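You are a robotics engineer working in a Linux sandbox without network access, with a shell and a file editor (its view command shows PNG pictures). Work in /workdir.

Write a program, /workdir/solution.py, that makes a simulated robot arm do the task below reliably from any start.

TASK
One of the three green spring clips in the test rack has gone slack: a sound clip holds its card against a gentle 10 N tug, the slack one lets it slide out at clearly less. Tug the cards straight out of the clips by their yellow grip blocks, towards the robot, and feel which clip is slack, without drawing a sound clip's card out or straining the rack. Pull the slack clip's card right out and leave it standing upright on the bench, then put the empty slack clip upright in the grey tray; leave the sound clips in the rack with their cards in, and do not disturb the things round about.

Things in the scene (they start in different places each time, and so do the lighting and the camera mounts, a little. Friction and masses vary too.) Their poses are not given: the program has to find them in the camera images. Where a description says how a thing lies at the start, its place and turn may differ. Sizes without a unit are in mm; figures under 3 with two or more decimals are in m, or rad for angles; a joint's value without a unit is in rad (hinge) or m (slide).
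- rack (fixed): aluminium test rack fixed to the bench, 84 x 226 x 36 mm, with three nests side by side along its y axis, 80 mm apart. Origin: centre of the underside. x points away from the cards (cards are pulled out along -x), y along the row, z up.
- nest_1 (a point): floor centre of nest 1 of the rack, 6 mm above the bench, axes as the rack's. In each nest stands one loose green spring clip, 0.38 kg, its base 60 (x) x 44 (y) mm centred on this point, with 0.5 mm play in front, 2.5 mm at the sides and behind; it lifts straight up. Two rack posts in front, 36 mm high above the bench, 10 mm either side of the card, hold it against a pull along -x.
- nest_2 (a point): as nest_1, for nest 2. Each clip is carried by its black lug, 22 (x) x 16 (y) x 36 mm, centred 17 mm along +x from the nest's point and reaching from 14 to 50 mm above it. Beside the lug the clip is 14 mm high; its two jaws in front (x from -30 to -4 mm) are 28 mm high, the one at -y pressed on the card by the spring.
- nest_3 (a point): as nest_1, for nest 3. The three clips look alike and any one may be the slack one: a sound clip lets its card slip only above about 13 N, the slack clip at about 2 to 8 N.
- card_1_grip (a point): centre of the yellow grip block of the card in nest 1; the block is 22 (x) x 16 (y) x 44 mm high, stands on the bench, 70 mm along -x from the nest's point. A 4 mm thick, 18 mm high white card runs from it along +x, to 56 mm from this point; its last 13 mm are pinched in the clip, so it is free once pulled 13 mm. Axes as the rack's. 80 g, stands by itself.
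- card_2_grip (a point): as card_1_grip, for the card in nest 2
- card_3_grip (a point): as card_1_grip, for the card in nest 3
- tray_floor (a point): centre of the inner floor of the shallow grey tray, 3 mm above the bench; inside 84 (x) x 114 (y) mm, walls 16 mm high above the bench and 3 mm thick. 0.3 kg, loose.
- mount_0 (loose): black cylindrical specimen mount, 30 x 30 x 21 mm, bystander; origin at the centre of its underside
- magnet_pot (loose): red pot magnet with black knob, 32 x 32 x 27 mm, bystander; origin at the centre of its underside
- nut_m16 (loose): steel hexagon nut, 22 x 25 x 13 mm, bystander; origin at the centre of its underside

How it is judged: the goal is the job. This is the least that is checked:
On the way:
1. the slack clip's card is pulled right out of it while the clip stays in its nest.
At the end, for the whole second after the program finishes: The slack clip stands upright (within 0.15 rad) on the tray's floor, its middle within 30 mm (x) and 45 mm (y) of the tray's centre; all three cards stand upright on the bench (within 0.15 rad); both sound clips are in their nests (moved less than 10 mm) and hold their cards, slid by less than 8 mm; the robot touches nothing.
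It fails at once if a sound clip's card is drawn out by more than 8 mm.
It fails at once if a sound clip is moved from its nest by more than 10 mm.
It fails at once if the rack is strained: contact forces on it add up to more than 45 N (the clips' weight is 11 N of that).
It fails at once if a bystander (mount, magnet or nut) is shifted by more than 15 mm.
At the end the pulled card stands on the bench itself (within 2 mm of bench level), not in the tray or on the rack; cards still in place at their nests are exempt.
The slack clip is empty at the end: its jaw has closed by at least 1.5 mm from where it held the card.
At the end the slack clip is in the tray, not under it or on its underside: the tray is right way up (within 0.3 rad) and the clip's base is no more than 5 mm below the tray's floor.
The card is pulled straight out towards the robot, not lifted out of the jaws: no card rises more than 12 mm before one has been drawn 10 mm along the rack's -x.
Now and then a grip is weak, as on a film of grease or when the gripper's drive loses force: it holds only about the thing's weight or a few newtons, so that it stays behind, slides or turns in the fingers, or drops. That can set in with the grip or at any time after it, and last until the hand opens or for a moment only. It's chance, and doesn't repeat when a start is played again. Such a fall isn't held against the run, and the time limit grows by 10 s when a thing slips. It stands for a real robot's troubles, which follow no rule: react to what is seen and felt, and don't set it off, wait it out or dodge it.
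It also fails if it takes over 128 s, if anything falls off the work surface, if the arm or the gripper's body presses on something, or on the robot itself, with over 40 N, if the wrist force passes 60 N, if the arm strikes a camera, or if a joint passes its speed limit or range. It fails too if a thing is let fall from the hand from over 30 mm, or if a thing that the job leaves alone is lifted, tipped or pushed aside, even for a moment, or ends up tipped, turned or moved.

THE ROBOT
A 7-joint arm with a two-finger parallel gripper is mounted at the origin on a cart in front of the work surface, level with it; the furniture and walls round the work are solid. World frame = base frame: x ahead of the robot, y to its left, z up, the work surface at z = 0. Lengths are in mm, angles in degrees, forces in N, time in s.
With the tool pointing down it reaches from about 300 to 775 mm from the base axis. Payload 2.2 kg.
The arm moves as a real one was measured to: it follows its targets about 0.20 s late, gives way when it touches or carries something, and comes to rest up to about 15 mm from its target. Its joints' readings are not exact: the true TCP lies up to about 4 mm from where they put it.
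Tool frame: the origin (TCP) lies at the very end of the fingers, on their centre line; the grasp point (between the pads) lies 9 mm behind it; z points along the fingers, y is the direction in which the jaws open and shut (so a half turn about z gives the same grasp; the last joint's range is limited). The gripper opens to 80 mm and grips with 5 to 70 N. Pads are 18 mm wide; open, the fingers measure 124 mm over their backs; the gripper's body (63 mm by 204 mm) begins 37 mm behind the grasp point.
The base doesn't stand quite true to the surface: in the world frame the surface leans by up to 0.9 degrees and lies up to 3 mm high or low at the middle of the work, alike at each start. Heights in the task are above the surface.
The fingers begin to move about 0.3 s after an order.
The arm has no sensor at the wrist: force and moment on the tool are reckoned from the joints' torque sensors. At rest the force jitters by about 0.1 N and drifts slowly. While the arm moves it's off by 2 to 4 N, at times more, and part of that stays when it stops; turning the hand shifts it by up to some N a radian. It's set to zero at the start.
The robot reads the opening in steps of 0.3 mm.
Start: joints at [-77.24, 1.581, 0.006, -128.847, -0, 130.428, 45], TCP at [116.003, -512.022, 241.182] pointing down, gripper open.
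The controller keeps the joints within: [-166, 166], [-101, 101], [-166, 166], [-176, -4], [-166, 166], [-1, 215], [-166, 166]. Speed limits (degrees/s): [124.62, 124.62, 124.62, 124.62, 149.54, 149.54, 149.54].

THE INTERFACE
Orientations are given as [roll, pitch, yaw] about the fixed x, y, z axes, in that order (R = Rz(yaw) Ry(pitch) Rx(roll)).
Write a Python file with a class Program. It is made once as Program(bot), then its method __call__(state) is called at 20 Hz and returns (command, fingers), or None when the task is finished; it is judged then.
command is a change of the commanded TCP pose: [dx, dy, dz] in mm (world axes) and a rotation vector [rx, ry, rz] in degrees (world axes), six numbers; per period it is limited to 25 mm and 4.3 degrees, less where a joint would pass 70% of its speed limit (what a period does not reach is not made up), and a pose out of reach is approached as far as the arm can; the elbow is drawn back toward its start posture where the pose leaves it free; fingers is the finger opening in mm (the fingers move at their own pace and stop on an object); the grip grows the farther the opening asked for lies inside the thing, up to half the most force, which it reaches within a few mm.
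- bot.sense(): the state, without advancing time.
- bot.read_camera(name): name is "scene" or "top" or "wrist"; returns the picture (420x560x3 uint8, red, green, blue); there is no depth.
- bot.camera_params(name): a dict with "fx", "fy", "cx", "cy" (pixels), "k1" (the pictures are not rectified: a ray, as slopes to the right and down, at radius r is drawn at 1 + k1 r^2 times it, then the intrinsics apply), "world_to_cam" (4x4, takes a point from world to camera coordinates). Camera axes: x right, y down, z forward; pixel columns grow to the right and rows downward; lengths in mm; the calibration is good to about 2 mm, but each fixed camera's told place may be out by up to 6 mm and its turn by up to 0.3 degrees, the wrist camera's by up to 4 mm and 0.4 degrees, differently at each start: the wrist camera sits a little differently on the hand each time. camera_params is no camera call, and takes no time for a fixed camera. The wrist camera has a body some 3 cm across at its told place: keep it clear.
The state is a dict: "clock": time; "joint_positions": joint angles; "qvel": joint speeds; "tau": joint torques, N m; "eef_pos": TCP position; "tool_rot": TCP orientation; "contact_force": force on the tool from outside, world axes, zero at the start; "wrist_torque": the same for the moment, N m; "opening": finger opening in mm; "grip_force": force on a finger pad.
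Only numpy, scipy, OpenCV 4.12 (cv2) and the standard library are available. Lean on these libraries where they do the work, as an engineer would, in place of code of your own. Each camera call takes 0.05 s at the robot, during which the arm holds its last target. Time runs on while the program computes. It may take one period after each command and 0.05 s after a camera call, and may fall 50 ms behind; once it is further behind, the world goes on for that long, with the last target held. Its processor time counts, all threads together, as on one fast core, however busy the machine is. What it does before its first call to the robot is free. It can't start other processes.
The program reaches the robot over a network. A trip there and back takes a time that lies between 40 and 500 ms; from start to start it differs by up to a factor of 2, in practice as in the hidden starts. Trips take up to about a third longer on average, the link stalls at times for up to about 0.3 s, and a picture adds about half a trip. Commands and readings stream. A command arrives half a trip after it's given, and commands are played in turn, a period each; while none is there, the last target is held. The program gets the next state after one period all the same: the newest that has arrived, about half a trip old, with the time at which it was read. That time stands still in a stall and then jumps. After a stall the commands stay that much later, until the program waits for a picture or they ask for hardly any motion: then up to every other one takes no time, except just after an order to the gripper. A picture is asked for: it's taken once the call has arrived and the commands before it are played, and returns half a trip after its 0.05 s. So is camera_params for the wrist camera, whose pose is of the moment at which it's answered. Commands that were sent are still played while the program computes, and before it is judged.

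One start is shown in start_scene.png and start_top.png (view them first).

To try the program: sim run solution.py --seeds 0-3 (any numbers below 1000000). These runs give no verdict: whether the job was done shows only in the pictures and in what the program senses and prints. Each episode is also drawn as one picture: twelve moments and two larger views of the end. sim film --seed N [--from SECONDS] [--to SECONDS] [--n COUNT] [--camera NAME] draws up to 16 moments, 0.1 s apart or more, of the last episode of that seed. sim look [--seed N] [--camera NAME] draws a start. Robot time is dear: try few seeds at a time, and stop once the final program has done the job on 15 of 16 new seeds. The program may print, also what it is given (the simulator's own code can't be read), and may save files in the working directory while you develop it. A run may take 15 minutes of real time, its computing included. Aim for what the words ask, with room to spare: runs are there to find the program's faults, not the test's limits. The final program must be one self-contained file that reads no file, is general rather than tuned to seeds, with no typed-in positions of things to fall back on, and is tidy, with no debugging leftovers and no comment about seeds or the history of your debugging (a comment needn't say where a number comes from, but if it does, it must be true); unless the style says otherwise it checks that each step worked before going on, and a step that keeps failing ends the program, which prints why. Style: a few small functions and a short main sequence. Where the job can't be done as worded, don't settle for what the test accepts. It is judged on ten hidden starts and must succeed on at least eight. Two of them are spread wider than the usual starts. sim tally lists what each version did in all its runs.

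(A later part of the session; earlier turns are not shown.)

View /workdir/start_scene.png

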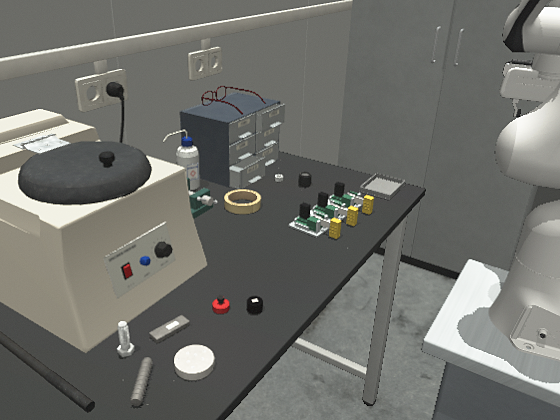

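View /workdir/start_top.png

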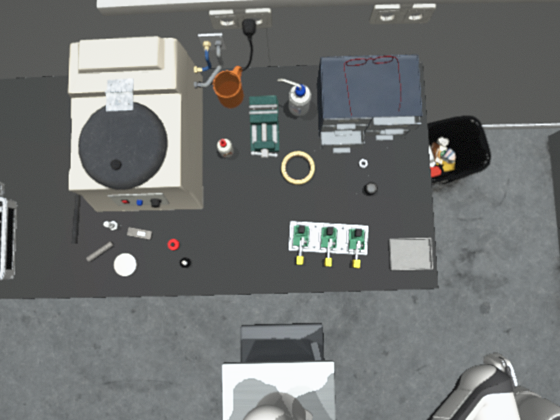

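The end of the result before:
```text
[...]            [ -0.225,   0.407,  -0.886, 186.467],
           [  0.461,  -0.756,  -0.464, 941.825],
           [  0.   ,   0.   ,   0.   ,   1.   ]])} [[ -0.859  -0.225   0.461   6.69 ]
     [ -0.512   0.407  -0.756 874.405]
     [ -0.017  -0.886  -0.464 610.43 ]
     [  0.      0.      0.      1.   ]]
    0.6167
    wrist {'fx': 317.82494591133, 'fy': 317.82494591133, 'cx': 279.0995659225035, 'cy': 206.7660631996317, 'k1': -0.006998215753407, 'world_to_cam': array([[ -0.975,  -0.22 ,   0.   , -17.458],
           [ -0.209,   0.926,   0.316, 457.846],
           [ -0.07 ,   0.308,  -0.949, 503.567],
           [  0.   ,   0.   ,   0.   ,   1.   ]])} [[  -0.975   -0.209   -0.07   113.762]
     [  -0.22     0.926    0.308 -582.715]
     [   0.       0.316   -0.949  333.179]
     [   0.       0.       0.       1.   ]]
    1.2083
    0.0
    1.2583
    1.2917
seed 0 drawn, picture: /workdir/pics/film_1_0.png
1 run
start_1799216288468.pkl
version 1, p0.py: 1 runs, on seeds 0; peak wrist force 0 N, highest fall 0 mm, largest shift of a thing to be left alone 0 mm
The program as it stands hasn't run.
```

```bash
cd /workdir; for s in 8 9 10 11 12 13 14 15 16 17 18 19; do sim look --seed $s --camera top >/dev/null; done; python3 -c "
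import cv2,numpy as np,pickle,glob
o=pickle.load(open(glob.glob('d/start*')[0],'rb'))
p=o['top'][1]
def rect(im):
    X,Y=np.meshgrid(np.arange(800,300,-1.5),np.arange(350,-550,-1.5),indexing='ij')
    P=np.stack([X,Y,0*X,0*X+1],-1)@p['world_to_cam'].T
    s=P[...,:2]/P[...,2:3]; s*=1+p['k1']*(s**2).sum(-1,keepdims=True)
    return cv2.remap(im,(s[...,0]*p['fx']+p['cx']).astype('f'),(s[...,1]*p['fy']+p['cy']).astype('f'),cv2.INTER_CUBIC)
im=[rect(cv2.imread(f'pics/look_{i}.png')) for i in range(11,23)]
cv2.imwrite('m.png',np.vstack([np.hstack(im[i:i+3]) for i in (0,3,6,9)]))
"
```

View /workdir/m.png

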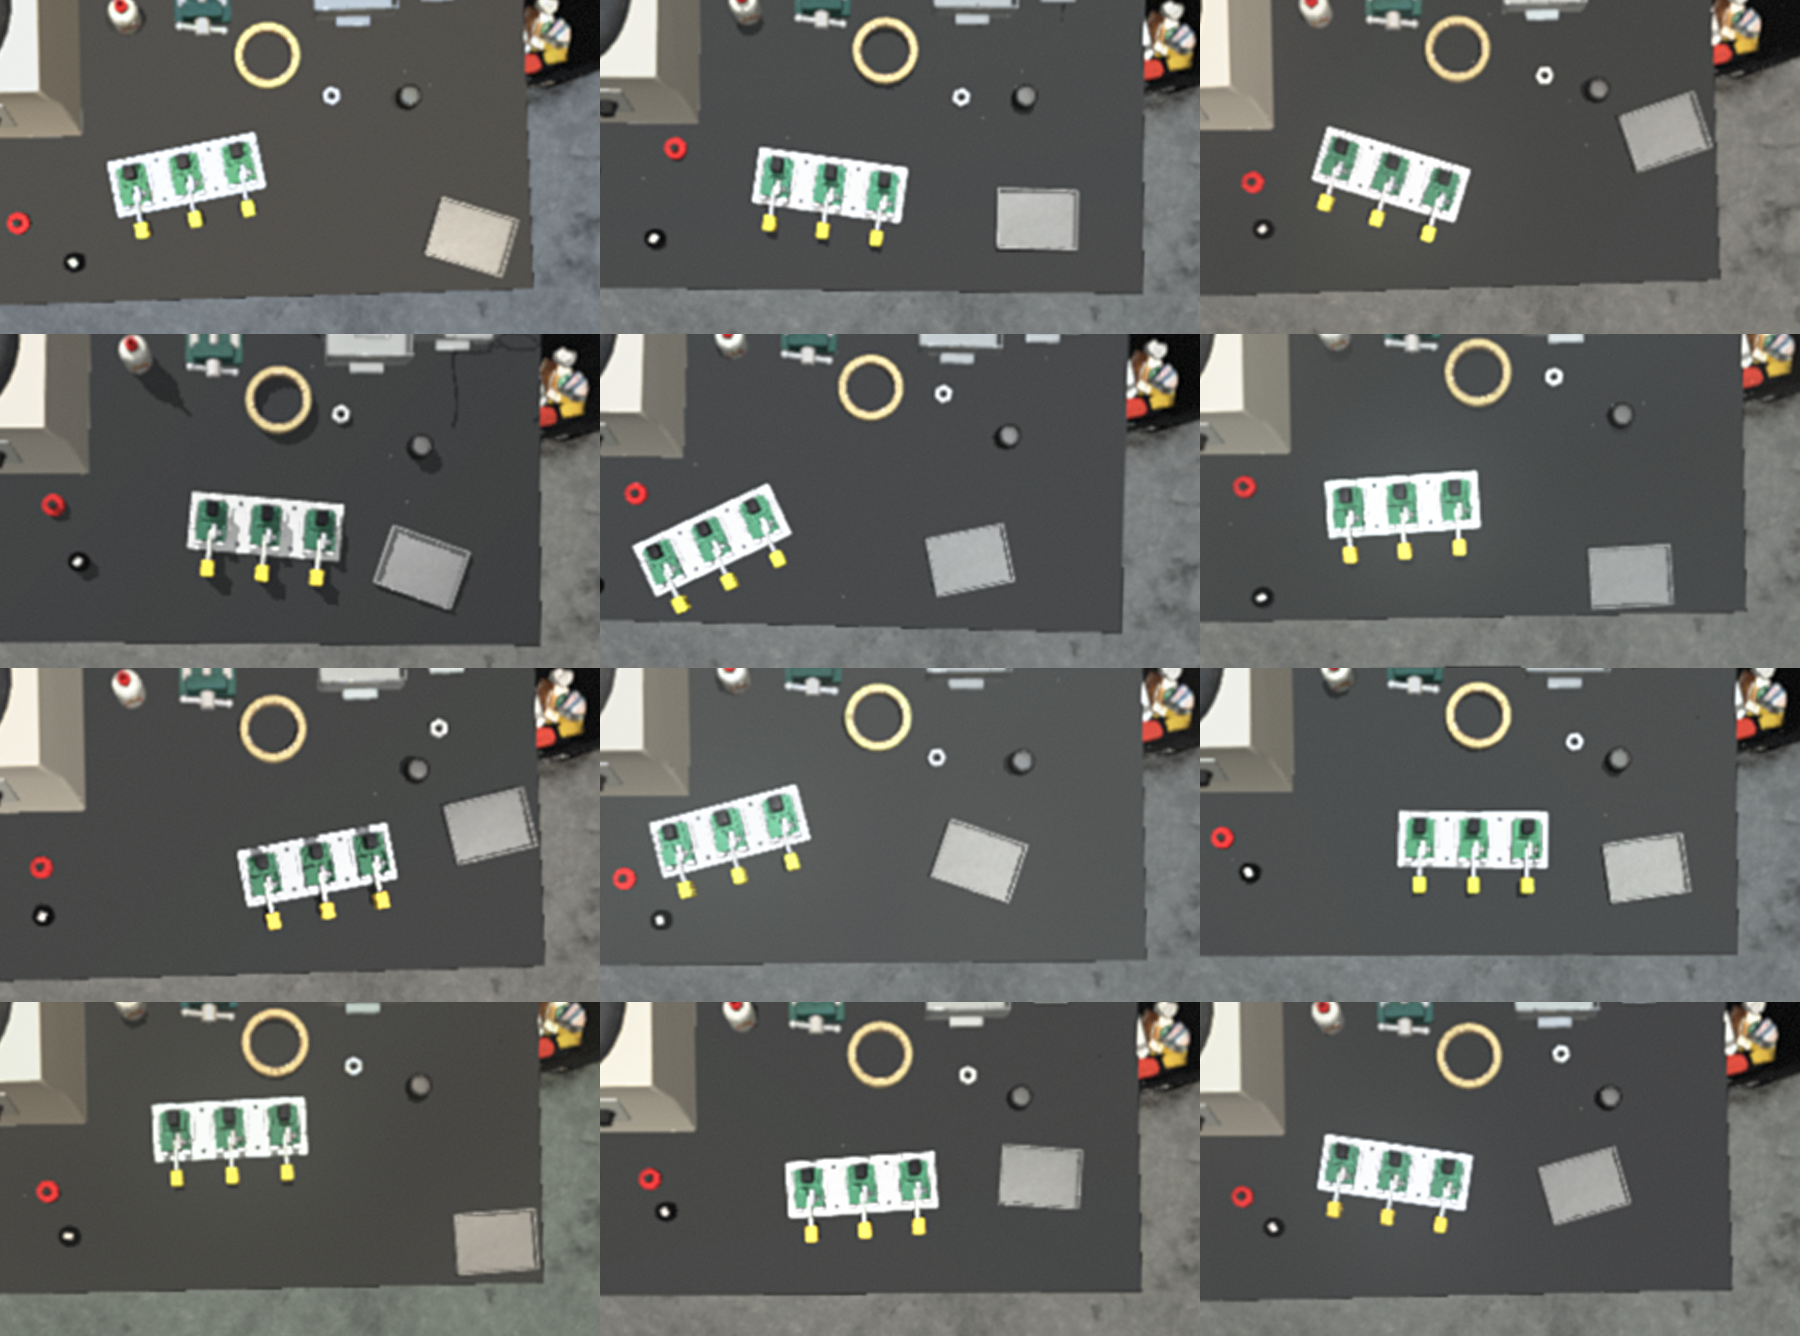

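```bash
cd /workdir; cat > lib.py <<'E'
import itertools
import cv2
import numpy as np
from scipy.spatial.transform import Rotation as Rot
DT=0.05
def axes(yaw):
    c,s=np.cos(yaw),np.sin(yaw)
    return np.array([[c,-s,0],[s,c,0],[0,0,1.]])
def project(cam,p):
    T=cam['world_to_cam']; q=p@T[:3,:3].T+T[:3,3]
    s=q[...,:2]/q[...,2:]; s=s*(1+cam['k1']*(s**2).sum(-1,keepdims=True))
    return s*[cam['fx'],cam['fy']]+[cam['cx'],cam['cy']]
def plan(img,cam,origin,yaw,half,res):
    x,y=np.meshgrid(np.arange(-half[0],half[0]+res/2,res),np.arange(-half[1],half[1]+res/2,res),indexing='ij')
    pts=np.stack([x,y,0*x],-1)@axes(yaw).T+origin
    return cv2.remap(img,project(cam,pts).astype('f'),None,cv2.INTER_LINEAR),pts
def yellow(im): return cv2.inRange(cv2.cvtColor(im,cv2.COLOR_RGB2HSV),(20,110,90),(36,255,255))
def green(im): return cv2.inRange(cv2.cvtColor(im,cv2.COLOR_RGB2HSV),(55,70,40),(90,255,255))
def find_rack(img,cam):
    im,pts=plan(img,cam,[520,0,40],0,(280,600),2)
    n,lab,st,_=cv2.connectedComponentsWithStats(yellow(im))
    bl=[pts[lab==i].mean(0) for i in range(1,n) if 100<st[i,4]*4<1000]
    best=None
    for t in itertools.combinations(bl,3):
        a,b,c=sorted(t,key=lambda p:p[1])
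        e=abs(np.linalg.norm(c-a)-160)+np.linalg.norm((a+c)/2-b)
        if e<15 and(best is None or e<best[0]): best=(e,(a+b+c)/3,np.arctan2(a[0]-c[0],c[1]-a[1]))
    return best
def find_tray(img,cam):
    im,pts=plan(img,cam,[520,0,10],0,(280,600),3)
    g=cv2.cvtColor(im,cv2.COLOR_RGB2GRAY).astype('f')
    x,y=np.meshgrid(np.arange(-28,29)*3.,np.arange(-28,29)*3.,indexing='ij')
    best=(0,)
    for yaw in np.radians(np.arange(-90,90,6)):
        u,v=np.abs(x*np.cos(yaw)+y*np.sin(yaw)),np.abs(-x*np.sin(yaw)+y*np.cos(yaw))
        t=np.clip(.5-np.maximum(u-45,v-60)/3,0,1).astype('f')
        r=cv2.matchTemplate(g,t,cv2.TM_CCOEFF_NORMED)
        _,m,_,(j,i)=cv2.minMaxLoc(r)
        if m>best[0]: best=(m,pts[i+28,j+28],yaw)
    return best
E
python3 -c "
from lib import *
import pickle,glob,time
p=pickle.load(open(glob.glob('d/start*')[0],'rb'))['top'][1]
np.set_printoptions(precision=1,suppress=True)
for i in list(range(1,9))+list(range(11,23)):
    im=cv2.imread(f'pics/look_{i}.png')[...,::-1].copy(); t=time.time()
    a=find_rack(im,p);b=find_tray(im,p)
    print(i,round(a[0],1),a[1],round(np.degrees(a[2])),round(b[0],2),b[1],round(np.degrees(b[2])),round(time.time()-t,2))
"
```

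```text
1 1.2 [ 460.7 -103.8   40. ] -23 0.97 [ 567. -378.   10.] -18 0.12
2 0.9 [460.7 -59.5  40. ] 5 0.97 [ 483. -270.   10.] 6 0.1
3 3.5 [515.5  41.4  40. ] -5 0.97 [ 483. -255.   10.] 18 0.09
4 3.2 [461.  -9.  40.] -8 0.93 [ 447. -267.   10.] 6 0.08
5 1.5 [472.  -36.9  40. ] 1 0.96 [ 558. -366.   10.] 24 0.09
6 4.8 [485.1 132.5  40. ] 10 0.97 [ 504. -300.   10.] 0 0.12
7 4.0 [492.7 -14.9  40. ] 14 0.97 [ 528. -258.   10.] -6 0.1
8 0.2 [472.  -11.1  40. ] 0 0.97 [ 537. -258.   10.] -24 0.11
11 3.0 [470.9  55.4  40. ] 12 0.96 [ 447. -354.   10.] -18 0.12
12 4.0 [454.4  15.6  40. ] -8 0.98 [ 471. -303.   10.] 0 0.12
13 4.0 [472.6  82.7  40. ] -17 0.93 [ 603. -345.   10.] 18 0.12
14 1.3 [442.5 -41.6  40. ] -5 0.95 [ 450. -279.   10.] -18 0.11
15 4.4 [429.9 151.4  40. ] 25 0.98 [ 462. -204.   10.] 12 0.1
16 1.6 [474.1  41.6  40. ] 4 0.87 [ 438. -294.   10.] 0 0.08
17 0.6 [ 437.2 -137.3   40. ] 11 0.93 [ 561. -378.   10.] 12 0.09
18 1.3 [487.7 137.2  40. ] 15 0.97 [ 510. -216.   10.] -18 0.09
19 3.9 [474.1 -57.9  40. ] 0 0.96 [ 501. -318.   10.] 6 0.09
20 0.3 [537.7   1.9  40. ] 3 0.85 [ 441. -390.   10.] 6 0.11
21 3.5 [458.  -46.1  40. ] 4 0.97 [ 537. -309.   10.] -6 0.11
22 4.1 [477.4  67.3  40. ] -8 0.97 [ 525. -225.   10.] 18 0.1
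```

```bash
cd /workdir; cat > probe1.txt <<'E'
import pickle,time
def down(yaw): return Rot.from_euler('xyz',[np.pi,0,yaw])
class Program:
    def __init__(s,bot):
        s.bot=bot; s.g=s.main(); s.log=[]; s.pics=[]; s.f=80; s.tag=''
    def __call__(s,st):
        s.st=st
        r=next(s.g,None)
        if r is None: pickle.dump((s.log,s.pics),open('d/p1_%d.pkl'%int(time.time()*1000),'wb'))
        else: s.log.append((dict(st),s.p.copy(),s.R.as_quat(),s.f,s.tag))
        return r
    def step(s,p,R):
        c=np.r_[p-s.p,(R*s.R.inv()).as_rotvec(degrees=True)]; s.p=p; s.R=R
        return c,s.f
    def go(s,p,yaw,v=250):
        p0,R0=s.p,s.R; r=(down(yaw)*R0.inv()).as_rotvec(); p=np.array(p,float)
        n=int(max(np.linalg.norm(p-p0)/v,np.linalg.norm(r)/.7,.3)*1.5/DT)
        for i in range(1,n+1):
            u=i/n;u=u*u*(3-2*u)
            yield s.step(p0+(p-p0)*u,Rot.from_rotvec(r*u)*R0)
    def wait(s,t):
        for i in range(int(t/DT)): yield s.step(s.p,s.R)
    def snap(s,c='wrist'):
        im=s.bot.read_camera(c); p=s.bot.camera_params(c); s.pics.append((c,im,p,dict(s.bot.sense()))); return im,p
    def main(s):
        s.p=np.array(s.st['eef_pos']); s.R=Rot.from_euler('xyz',s.st['tool_rot'],degrees=True)
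        im,p=s.snap('top'); _,c,yaw=find_rack(im,p); _,t,ty=find_tray(im,p); A=axes(yaw)
        print(c,yaw,t,ty)
        def rep(n): print(n,s.st['clock'],(s.st['eef_pos']-s.p).round(1),(Rot.from_euler('xyz',s.st['tool_rot'],degrees=True)*s.R.inv()).as_rotvec(degrees=True).round(2),s.st['contact_force'].round(1))
        yield from s.go([t[0]-20,t[1],140],ty); yield from s.wait(1.2); rep('tray'); s.snap()
        yield from s.go([c[0],c[1],150],yaw); yield from s.wait(1.2); rep('rack'); s.snap()
        s.f=40
        yield from s.go([c[0],c[1],75],yaw); yield from s.wait(1.2); rep('low'); s.snap()
        s.tag='ramp'
        for d in ([-1,0,0],[1,0,0],[0,1,0],[0,-1,0]):
            for i in range(60): yield s.step(s.p+A@d*.25,s.R)
            yield from s.wait(1); rep(str(d))
        s.f=16; yield from s.wait(1.2); s.snap()
        s.f=40
        yield from s.go(np.array([c[0],c[1],75])+A@[0,80,0],yaw); yield from s.wait(1.2); rep('low'); s.snap()
E
cat lib.py probe1.txt > p1.py; sim run p1.py --seeds 12; python3 -c "
import pickle,glob,cv2,numpy as np
l,p=pickle.load(open(sorted(glob.glob('d/p1*'))[-1],'rb'))
im=[x[1][...,::-1] for x in p]
cv2.imwrite('m.png',np.vstack([np.hstack(im[i:i+3]) for i in (0,3)]))"; python3 -c "import matplotlib"
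```

View /workdir/m.png

```text
seed 12: ran (32.94 s)
  peaks (forces smoothed over 0.04 s; joint_speed as a share of its limit): {'wrist_N': 1.87, 'joint_speed': 0.31}
  printed:
    [411.33291041 132.45091979  40.        ] 0.45691543169140486 [ 453. -228.   10.] 0.20943951023931956
    tray 4.7 [-4.4  2.9  0.6] [ 0.38  0.41 -1.05] [-0.8  0.3 -0.5]
    rack 8.75 [-2.3 -2.7 -1.8] [0.07 0.27 0.54] [ 0.4 -0.6 -0.1]
    low 10.9 [-2.8 -2.5 -1.9] [0.08 0.67 0.44] [-0.2 -1.5  0.1]
    [-1, 0, 0] 15.45 [ 3.6 -0.1 -5.1] [-0.6   0.79 -0.45] [ 0.7 -0.7  0.5]
    [1, 0, 0] 19.4667 [-2.5 -2.1 -0.9] [-0.37 -0.09 -0.5 ] [ 0.3 -1.   0.9]
    [0, 1, 0] 23.475 [-0.1 -2.9 -0.9] [-0.24 -0.05  0.85] [ 0.2 -1.4 -0.4]
    [0, -1, 0] 27.475 [-3.4  0.7 -0.9] [-0.44 -0.11 -0.38] [0.  0.8 0.1]
    low 30.825 [ 1.2  0.5 -0.8] [-0.01  0.02  0.63] [-0.6 -0.  -0.6]
seed 12 drawn, picture: /workdir/pics/film_2_12.png
1 run
Traceback (most recent call last):
  File "<string>", line 1, in <module>
    import matplotlib
ModuleNotFoundError: No module named 'matplotlib'
```

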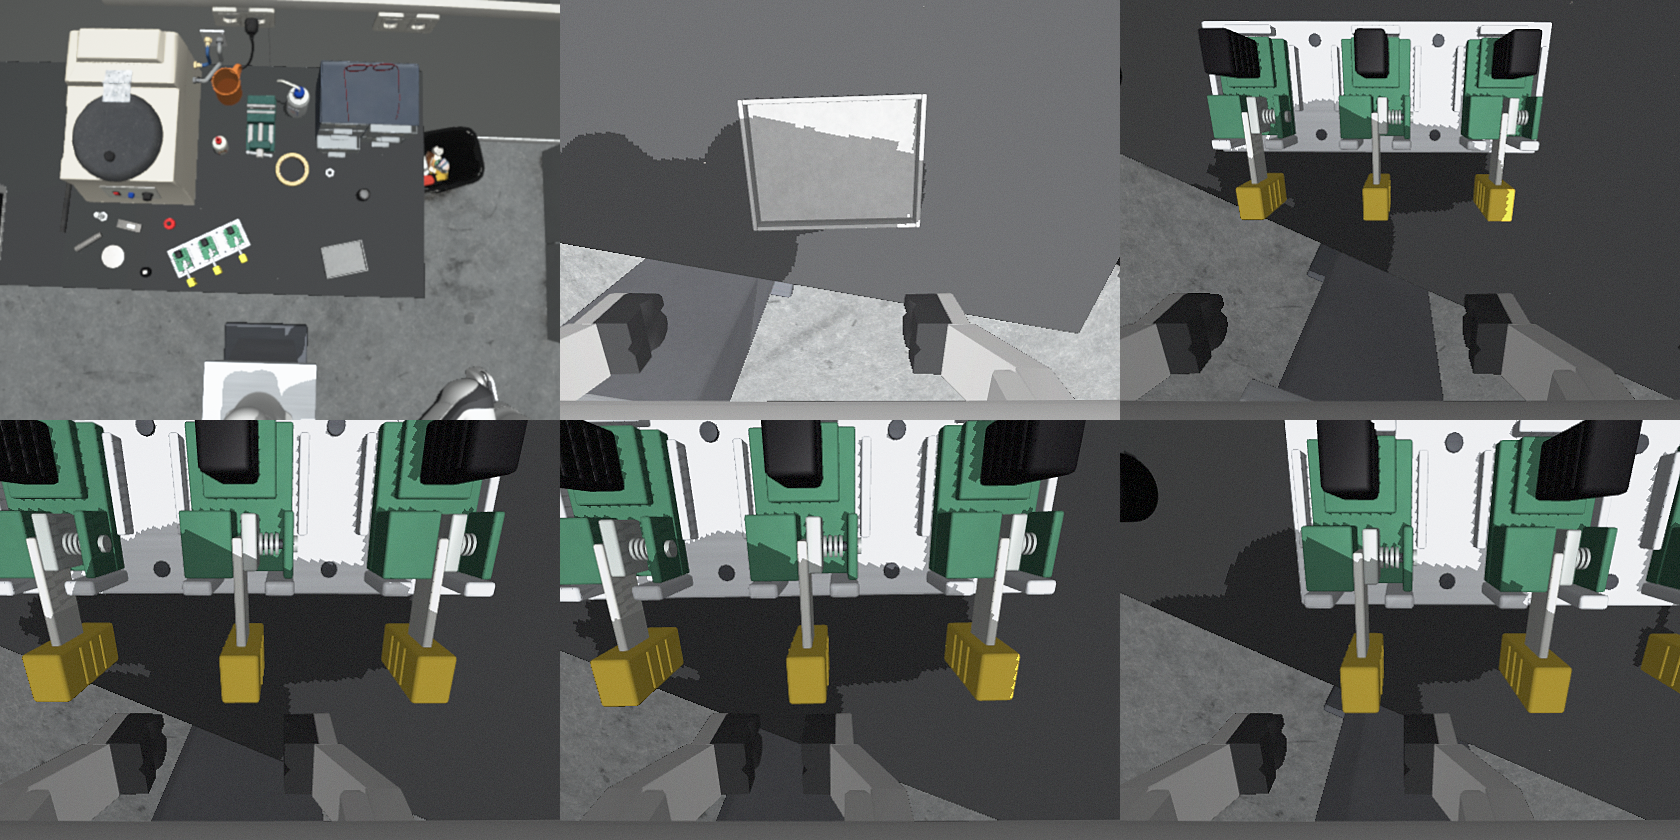

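```bash
cd /workdir; cat > plot.py <<'E'
import cv2,numpy as np
COL=[(0,0,220),(0,150,0),(220,0,0),(0,150,200),(150,0,150),(0,0,0)]
def panel(t,ys,title,W=1500,H=230):
    im=np.full((H,W,3),255,np.uint8); ys=np.array(ys).reshape(len(t),-1); t=np.array(t)
    lo,hi=ys.min(),ys.max()+1e-6
    fx=lambda t_:(50+(t_-t[0])/(t[-1]-t[0])*(W-60)); fy=lambda y:H-20-(y-lo)/(hi-lo)*(H-40)
    st=min([s for s in(.1,.2,.5,1,2,5,10,20,50,100,200) if (hi-lo)/s<10]+[500])
    for y in np.arange(np.ceil(lo/st)*st,hi,st):
        cv2.line(im,(50,int(fy(y))),(W,int(fy(y))),(220,)*3); cv2.putText(im,'%g'%round(y,2),(2,int(fy(y))+4),0,.4,(0,0,0))
    for x in np.arange(np.ceil(t[0]),t[-1],max(1,int((t[-1]-t[0])/30))):
        cv2.line(im,(int(fx(x)),0),(int(fx(x)),H-15),(220,)*3); cv2.putText(im,'%g'%x,(int(fx(x))-5,H-3),0,.4,(0,0,0))
    for k in range(ys.shape[1]): cv2.polylines(im,[np.c_[fx(t),fy(ys[:,k])].astype(np.int32)],False,COL[k],1,cv2.LINE_AA)
    cv2.putText(im,title,(60,14),0,.5,(0,0,0)); return im
E
python3 -c "
import pickle,glob
from lib import *;from plot import *
np.set_printoptions(precision=2,suppress=True)
l,p=pickle.load(open(sorted(glob.glob('d/p1*'))[-1],'rb'))
A=axes(.457)
for c,im,cam,st in p[1:]:
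    T=np.eye(4);T[:3,:3]=Rot.from_euler('xyz',st['tool_rot'],degrees=True).as_matrix();T[:3,3]=st['eef_pos']
    M=np.linalg.inv(T)@np.linalg.inv(cam['world_to_cam']);print(M[:3,3],Rot.from_matrix(M[:3,:3]).as_euler('xyz',degrees=True),st['opening'])
l=[x for x in l if x[0]['clock']>9]
t=[x[0]['clock'] for x in l]
P=np.array([x[0]['eef_pos'] for x in l]);C=np.array([x[1] for x in l]);F=np.array([x[0]['contact_force'] for x in l])
R=(Rot.from_euler('xyz',[x[0]['tool_rot'] for x in l],degrees=True)*Rot.from_quat([x[2] for x in l]).inv()).as_rotvec(degrees=True)
o=C[60]
cv2.imwrite('m.png',np.vstack([panel(t,np.clip(np.c_[(P-o)@A,(C-o)@A],-20,20),'pos'),panel(t,F@A,'F'),panel(t,R@A,'rot'),panel(t,np.array([x[0]['wrist_torque'] for x in l])@A,'M')]))
a=[plan(p[k][1],p[k][2],[430,132,z],.457,(110,140),.4)[0][::-1,::-1,::-1] for k,z in((2,0),(2,44),(3,44),(5,44))]
cv2.imwrite('m2.png',np.vstack([np.hstack(a[:2]),np.hstack(a[2:])]))
"
```

View /workdir/m.png

View /workdir/m2.png

```text
[ 68.3   17.8  -92.54] [-18.36   0.01  90.04] 80.04
[ 68.3   17.8  -92.54] [-18.36   0.01  90.04] 80.04
[ 68.29  17.81 -92.54] [-18.36   0.01  90.04] 40.02
[ 68.3   17.8  -92.54] [-18.36   0.01  90.04] 15.87
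[ 68.3   17.8  -92.55] [-18.36   0.01  90.04] 40.02
```

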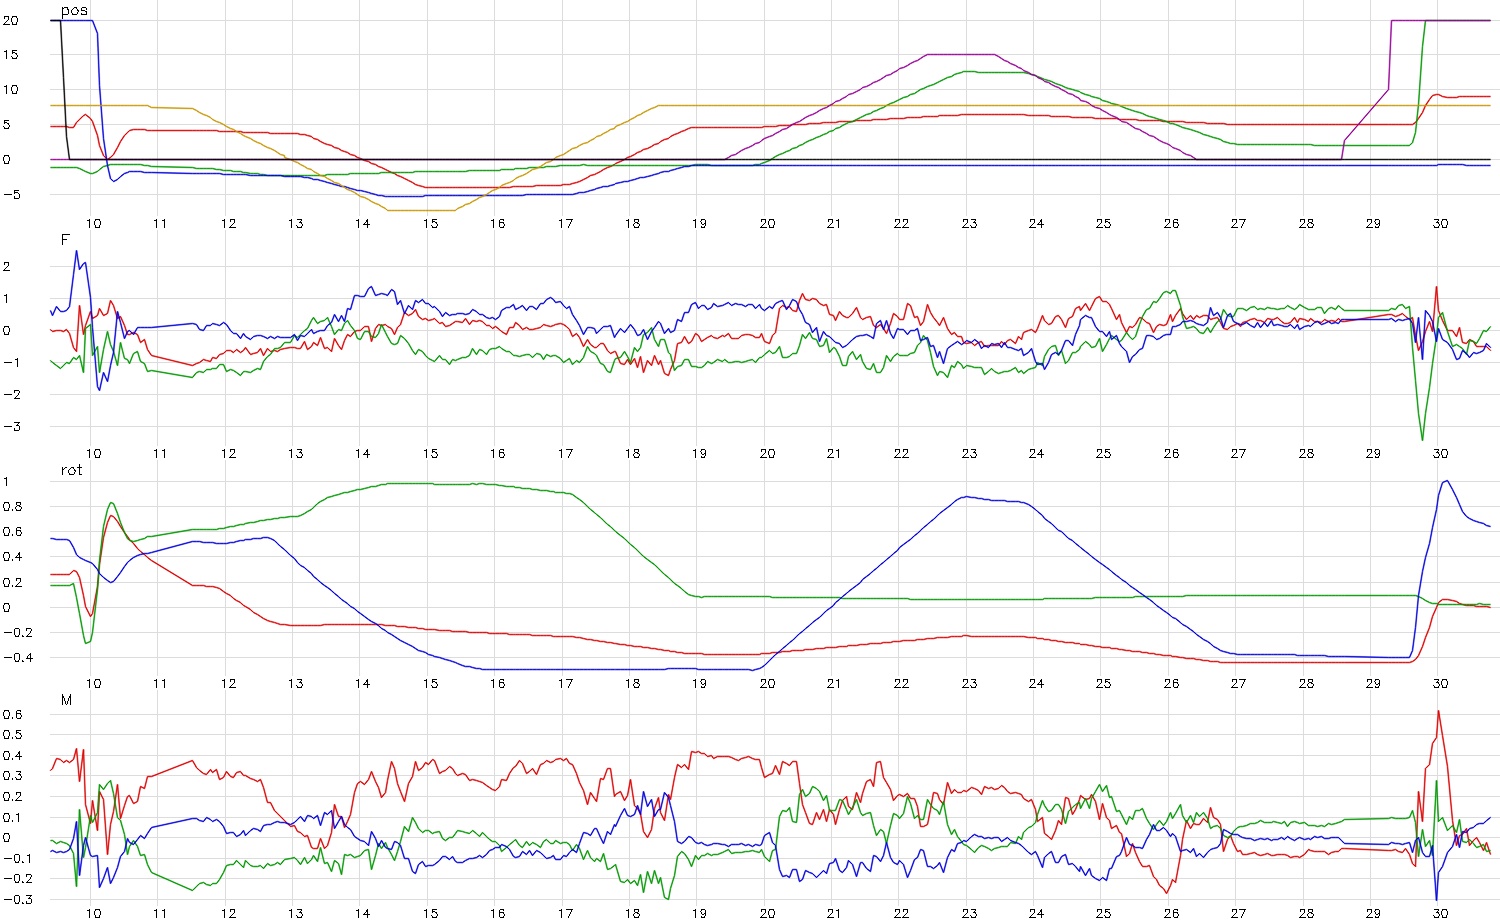

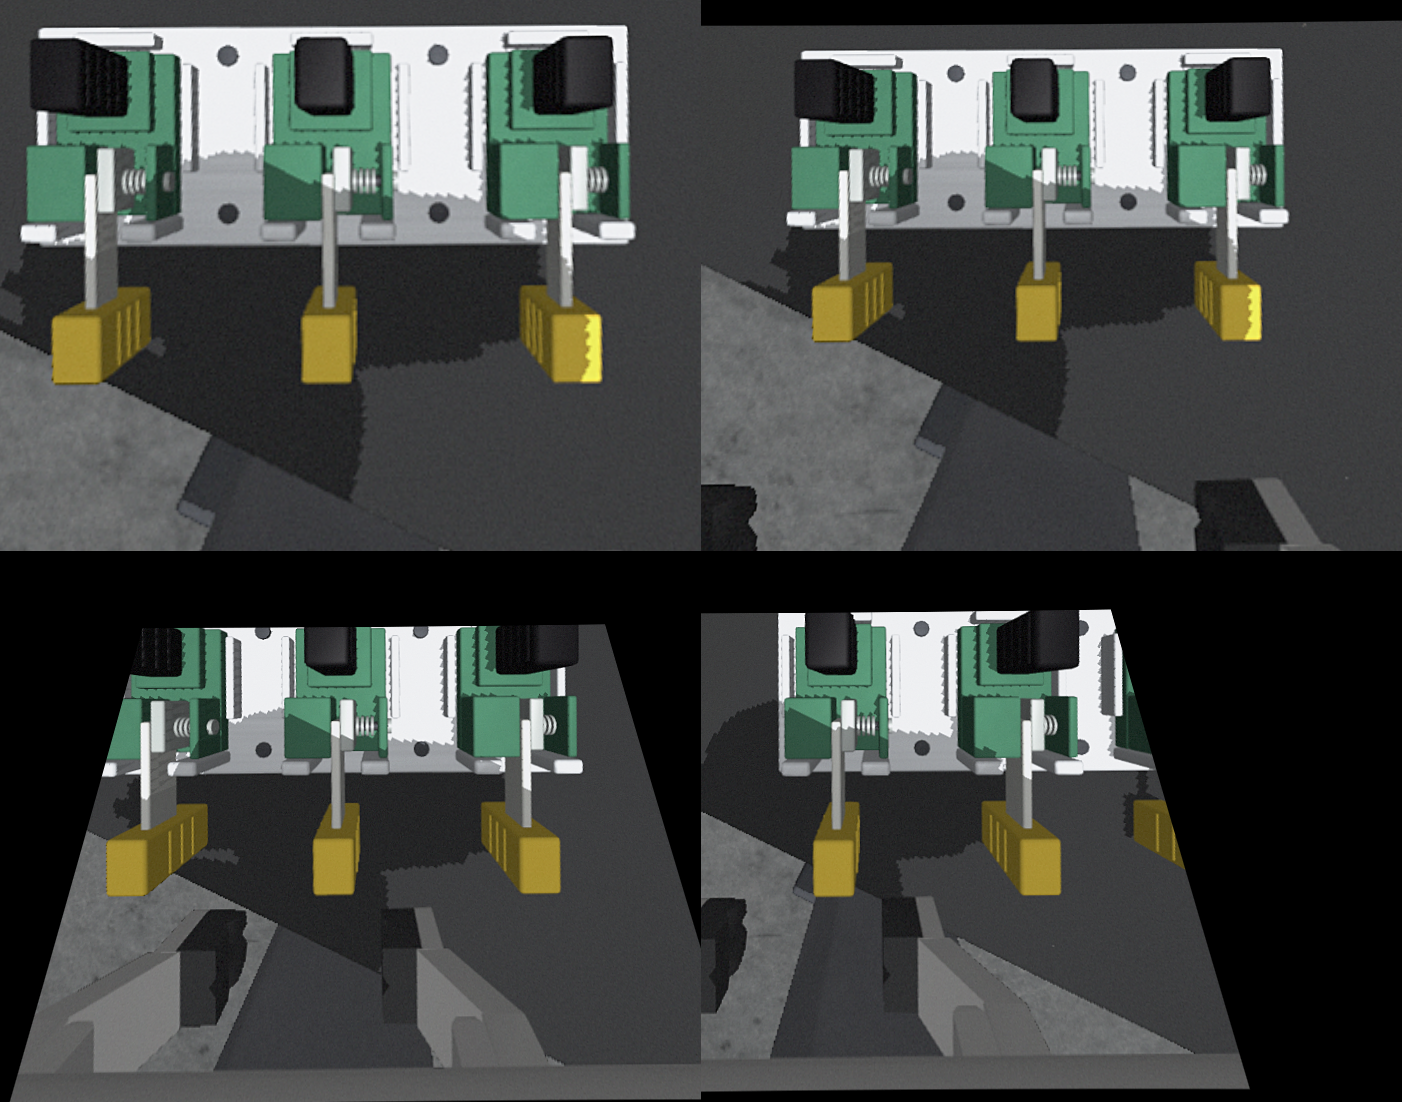

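```bash
cd /workdir; for s in 1 2 3 4 5 6 7 8 9 10 11 12 13 14 15; do sim look --seed $s --camera wrist >/dev/null; done; ls pics | tail -40 | tr '\n' ' '; python3 -c "
import pickle,glob
from lib import *
np.set_printoptions(precision=1,suppress=True)
o=pickle.load(open(glob.glob('d/start*')[0],'rb'))
l,p=pickle.load(open(sorted(glob.glob('d/p1*'))[-1],'rb'))
print({k:v for k,v in p[1][2].items() if k!='world_to_cam'})
cam=dict(o['wrist'][1]);M=np.eye(4);M[:3,:3]=Rot.from_euler('xyz',[-18.36,.01,90.04],degrees=True).as_matrix();M[:3,3]=[68.3,17.8,-92.54];cam['world_to_cam']=np.linalg.inv(M)
ims=[]
for i in [9]+list(range(23,30)):
    im=cv2.resize(cv2.imread(f'pics/look_{i}.png')[270:420,20:440],None,fx=2,fy=2,interpolation=cv2.INTER_CUBIC)
    im=(255*(im/255)**.6).astype('u1')
    for y in(-40,40):
        q=(project(cam,np.array([[9,y,0],[-9,y,0],[-9,y,-18],[9,y,-18.]]))-[20,270])*2+.5
        cv2.polylines(im,[q.round().astype('i')],True,(0,0,255))
    ims.append(im)
cv2.imwrite('m.png',np.vstack([np.hstack(ims[i:i+2]) for i in (0,2,4,6)]))
cv2.imwrite('m2.png',np.hstack([cv2.resize(o['scene'][0][80:380,:300,::-1],None,fx=3,fy=3),cv2.resize(o['top'][0][:300,40:340,::-1],None,fx=3,fy=3)]))
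"
```

View /workdir/m.png

View /workdir/m2.png

```text
film_1_0.png film_2_12.png look_1.png look_10.png look_11.png look_12.png look_13.png look_14.png look_15.png look_16.png look_17.png look_18.png look_19.png look_2.png look_20.png look_21.png look_22.png look_23.png look_24.png look_25.png look_26.png look_27.png look_28.png look_29.png look_3.png look_30.png look_31.png look_32.png look_33.png look_34.png look_35.png look_36.png look_37.png look_4.png look_5.png look_6.png look_7.png look_8.png look_9.png {'fx': 317.82494591133, 'fy': 317.82494591133, 'cx': 279.0995659225035, 'cy': 206.7660631996317, 'k1': -0.006998215753407}
```

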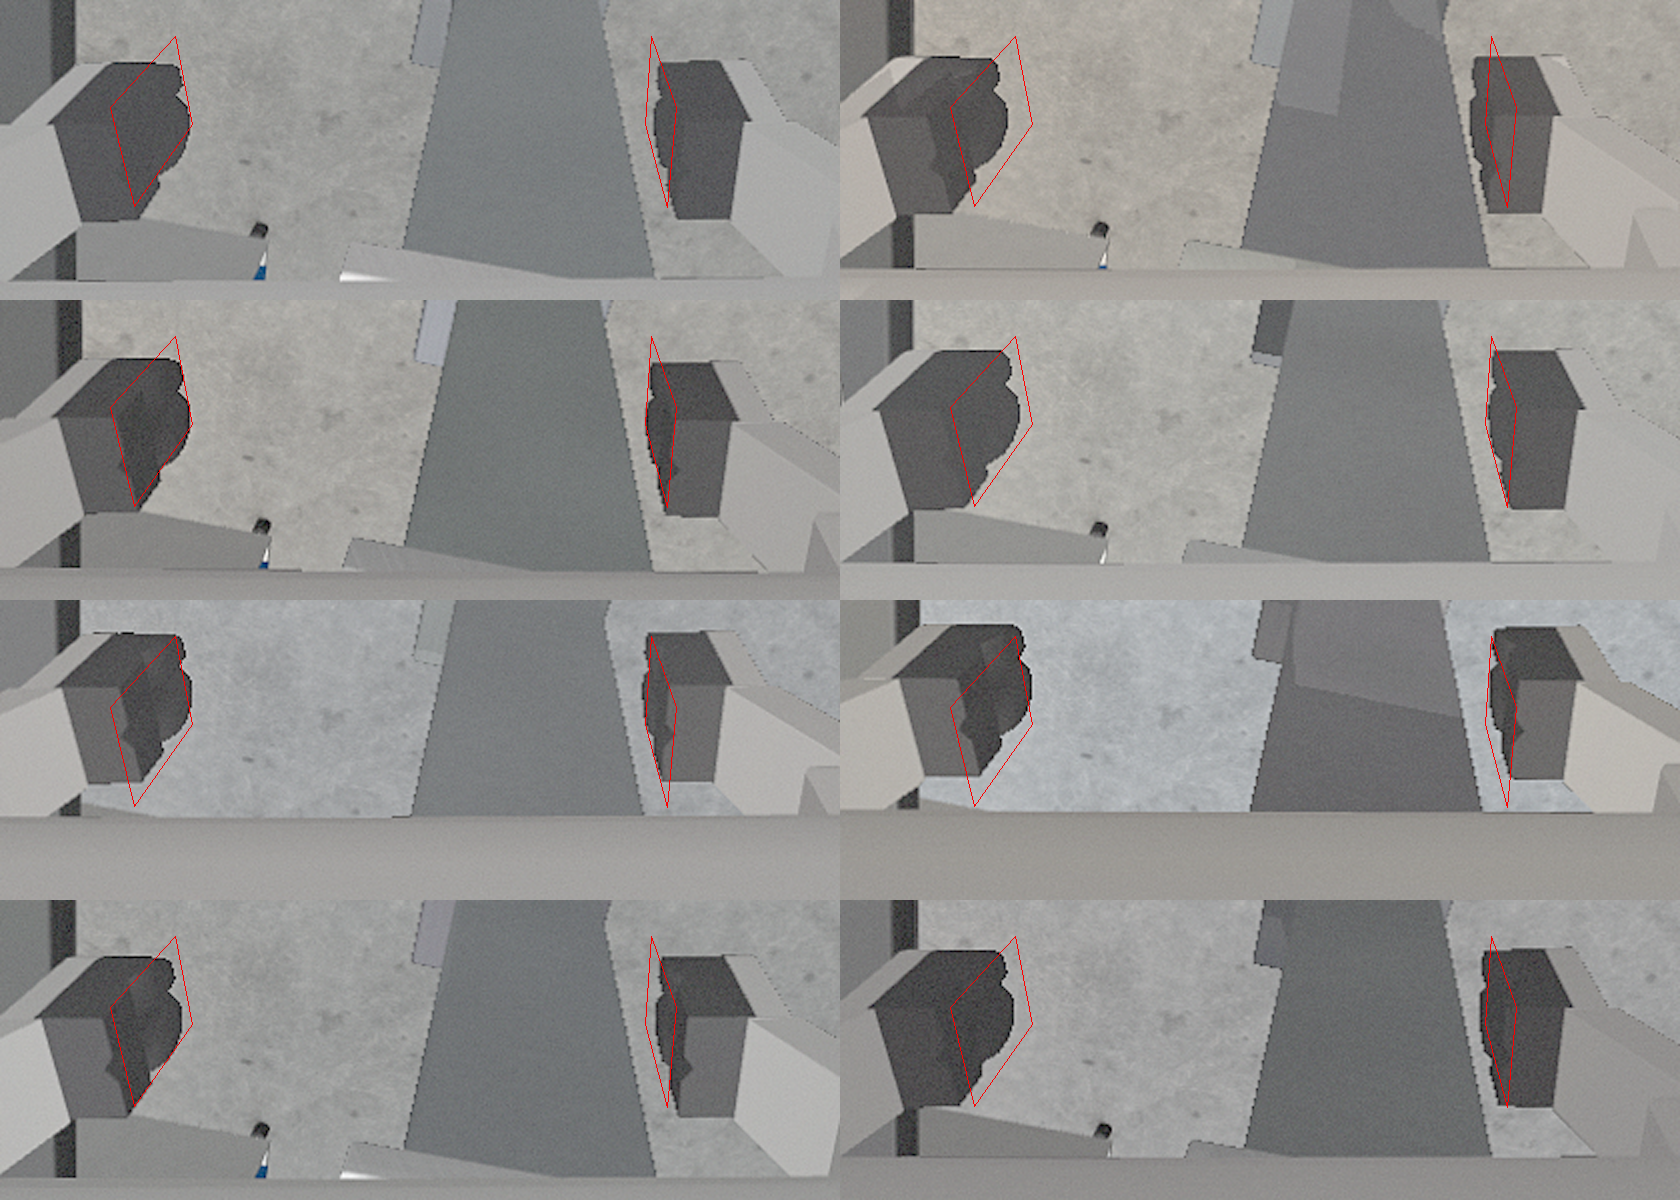

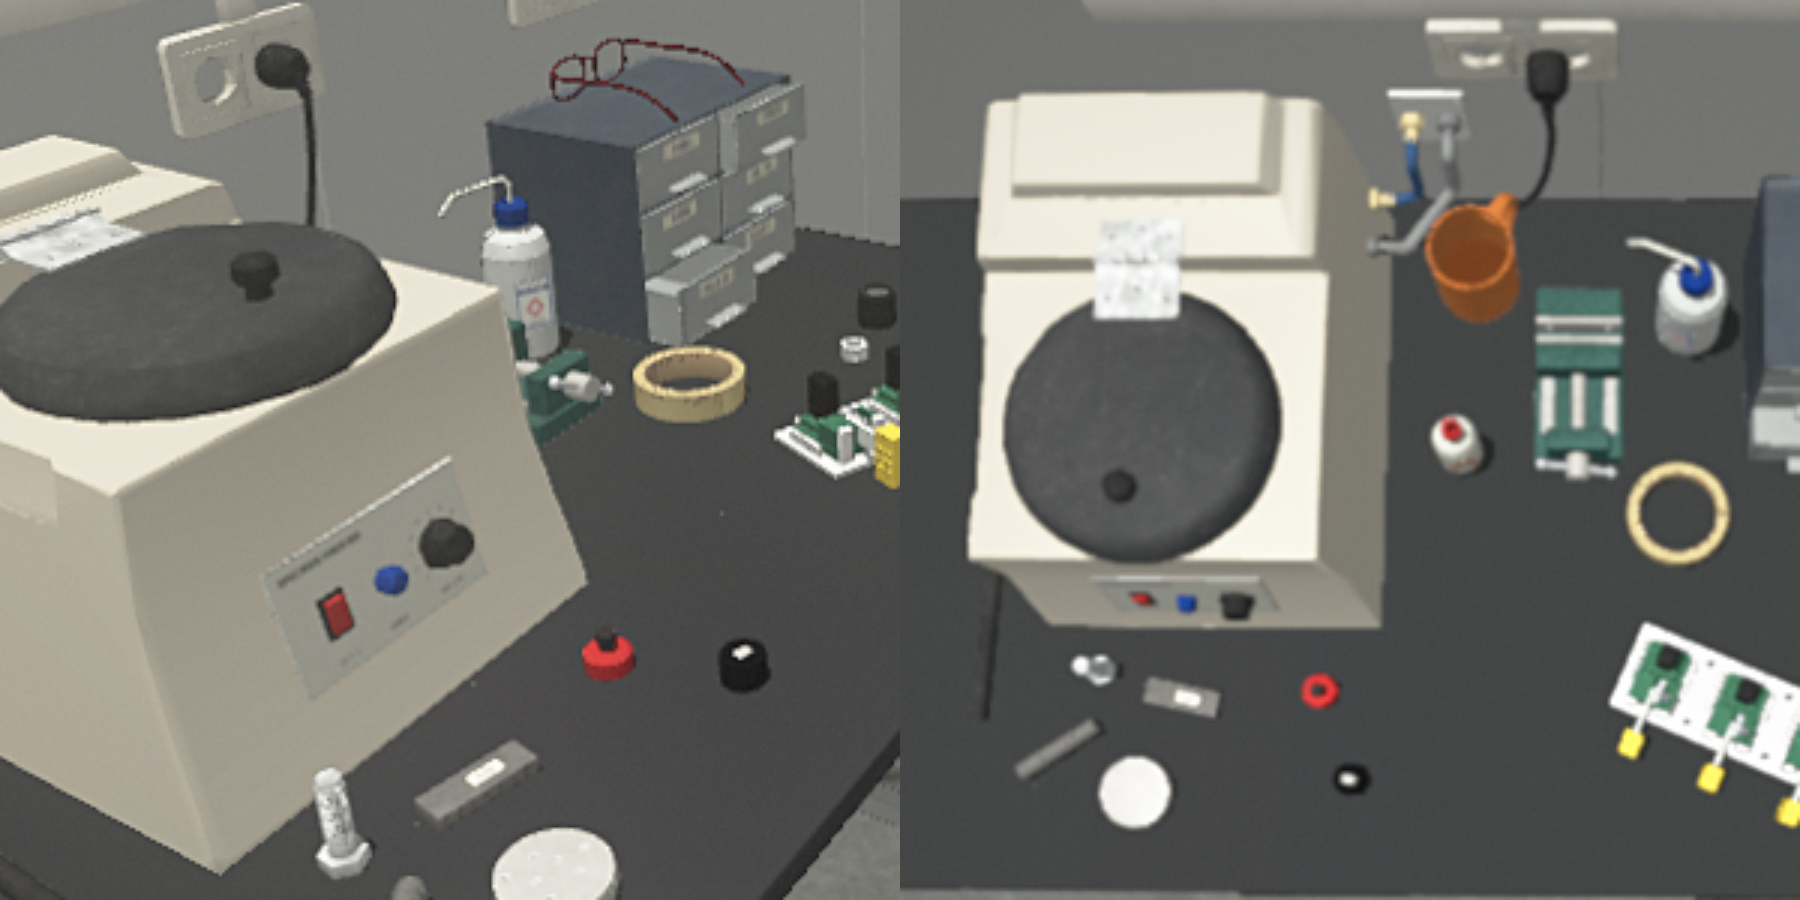

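```bash
cd /workdir; python3 -c "
import pickle,glob
from lib import *
from scipy.optimize import least_squares as ls
np.set_printoptions(precision=1,suppress=True)
o=pickle.load(open(glob.glob('d/start*')[0],'rb'))
for a,b in [((585,583),(1381,627)),((500,288),(1316,559)),((220,873),(1052,625)),((113,494),(970,559)),((742,650),(1349,778)),((875,292),(900+3*(373-40),3*195))]:
    a=np.array(a)/3+[0,80];b=(np.array(b)-[900,0])/3+[40,0]
    r=ls(lambda p:np.r_[project(o['scene'][1],p)-a,project(o['top'][1],p)-b],[600,200,0.]);print(r.x,r.fun)
ims=[cv2.imread(f'pics/look_{i}.png',0) for i in [9]+list(range(23,38))]
for g in ims:
    g=cv2.GaussianBlur(g,(0,0),1)
    print([np.percentile(g[300:370,a:b],[5,25,50,90]) for a,b in((50,140),(330,400))])
"
```

```text
[597.6 203.4   5. ] [-1.4 -0.2  1.1  1.6]
[629.5 219.5 226.5] [-1.9 -0.3  1.5  2. ]
[597.1 518.7   7.8] [-1.4 -0.3  1.7  2. ]
[629.9 502.1 226.5] [-1.3 -0.3  1.6  1.6]
[452.6 228.   18. ] [-1.7 -0.1  1.3  2.2]
[ 637.8 -287.4   24. ] [-1.5 -0.   0.7  1.3]
[array([ 38.,  40.,  44., 119.]), array([ 39.,  41.,  45., 127.])]
[array([ 37.,  41.,  57., 132.]), array([ 41.,  48.,  56., 140.])]
[array([ 30.,  35.,  49., 129.]), array([ 32.,  37.,  51., 125.])]
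[array([ 42.,  44.,  48., 138.]), array([ 42.,  45.,  48., 136.])]
[array([ 33.,  41.,  87., 130.]), array([ 40.,  60.,  85., 142.])]
[array([ 31.,  43., 107., 145.]), array([ 34.,  59.,  84., 149.])]
[array([ 29.,  35.,  60., 119.]), array([ 31.,  36.,  61., 118.])]
[array([ 28.,  30.,  36., 126.]), array([ 28. ,  33. ,  37.5, 110.1])]
[array([ 33.,  39.,  56., 140.]), array([ 35.,  42.,  57., 140.])]
[array([ 34.,  38.,  55., 129.]), array([ 41.,  46.,  61., 125.])]
[array([ 36.,  40.,  50., 121.]), array([ 38.,  47.,  72., 140.])]
[array([ 35.,  42.,  61., 138.]), array([ 38.,  45.,  62., 149.])]
[array([ 34.,  38.,  64., 144.]), array([ 37.,  46.,  65., 166.])]
[array([ 45.,  48.,  50., 137.]), array([ 46.,  49.,  51., 136.])]
[array([ 32.,  35.,  44., 117.]), array([ 42. ,  47. ,  52.5, 115. ])]
[array([ 34. ,  40. , 114.5, 123. ]), array([ 39.,  48.,  62., 146.])]
```

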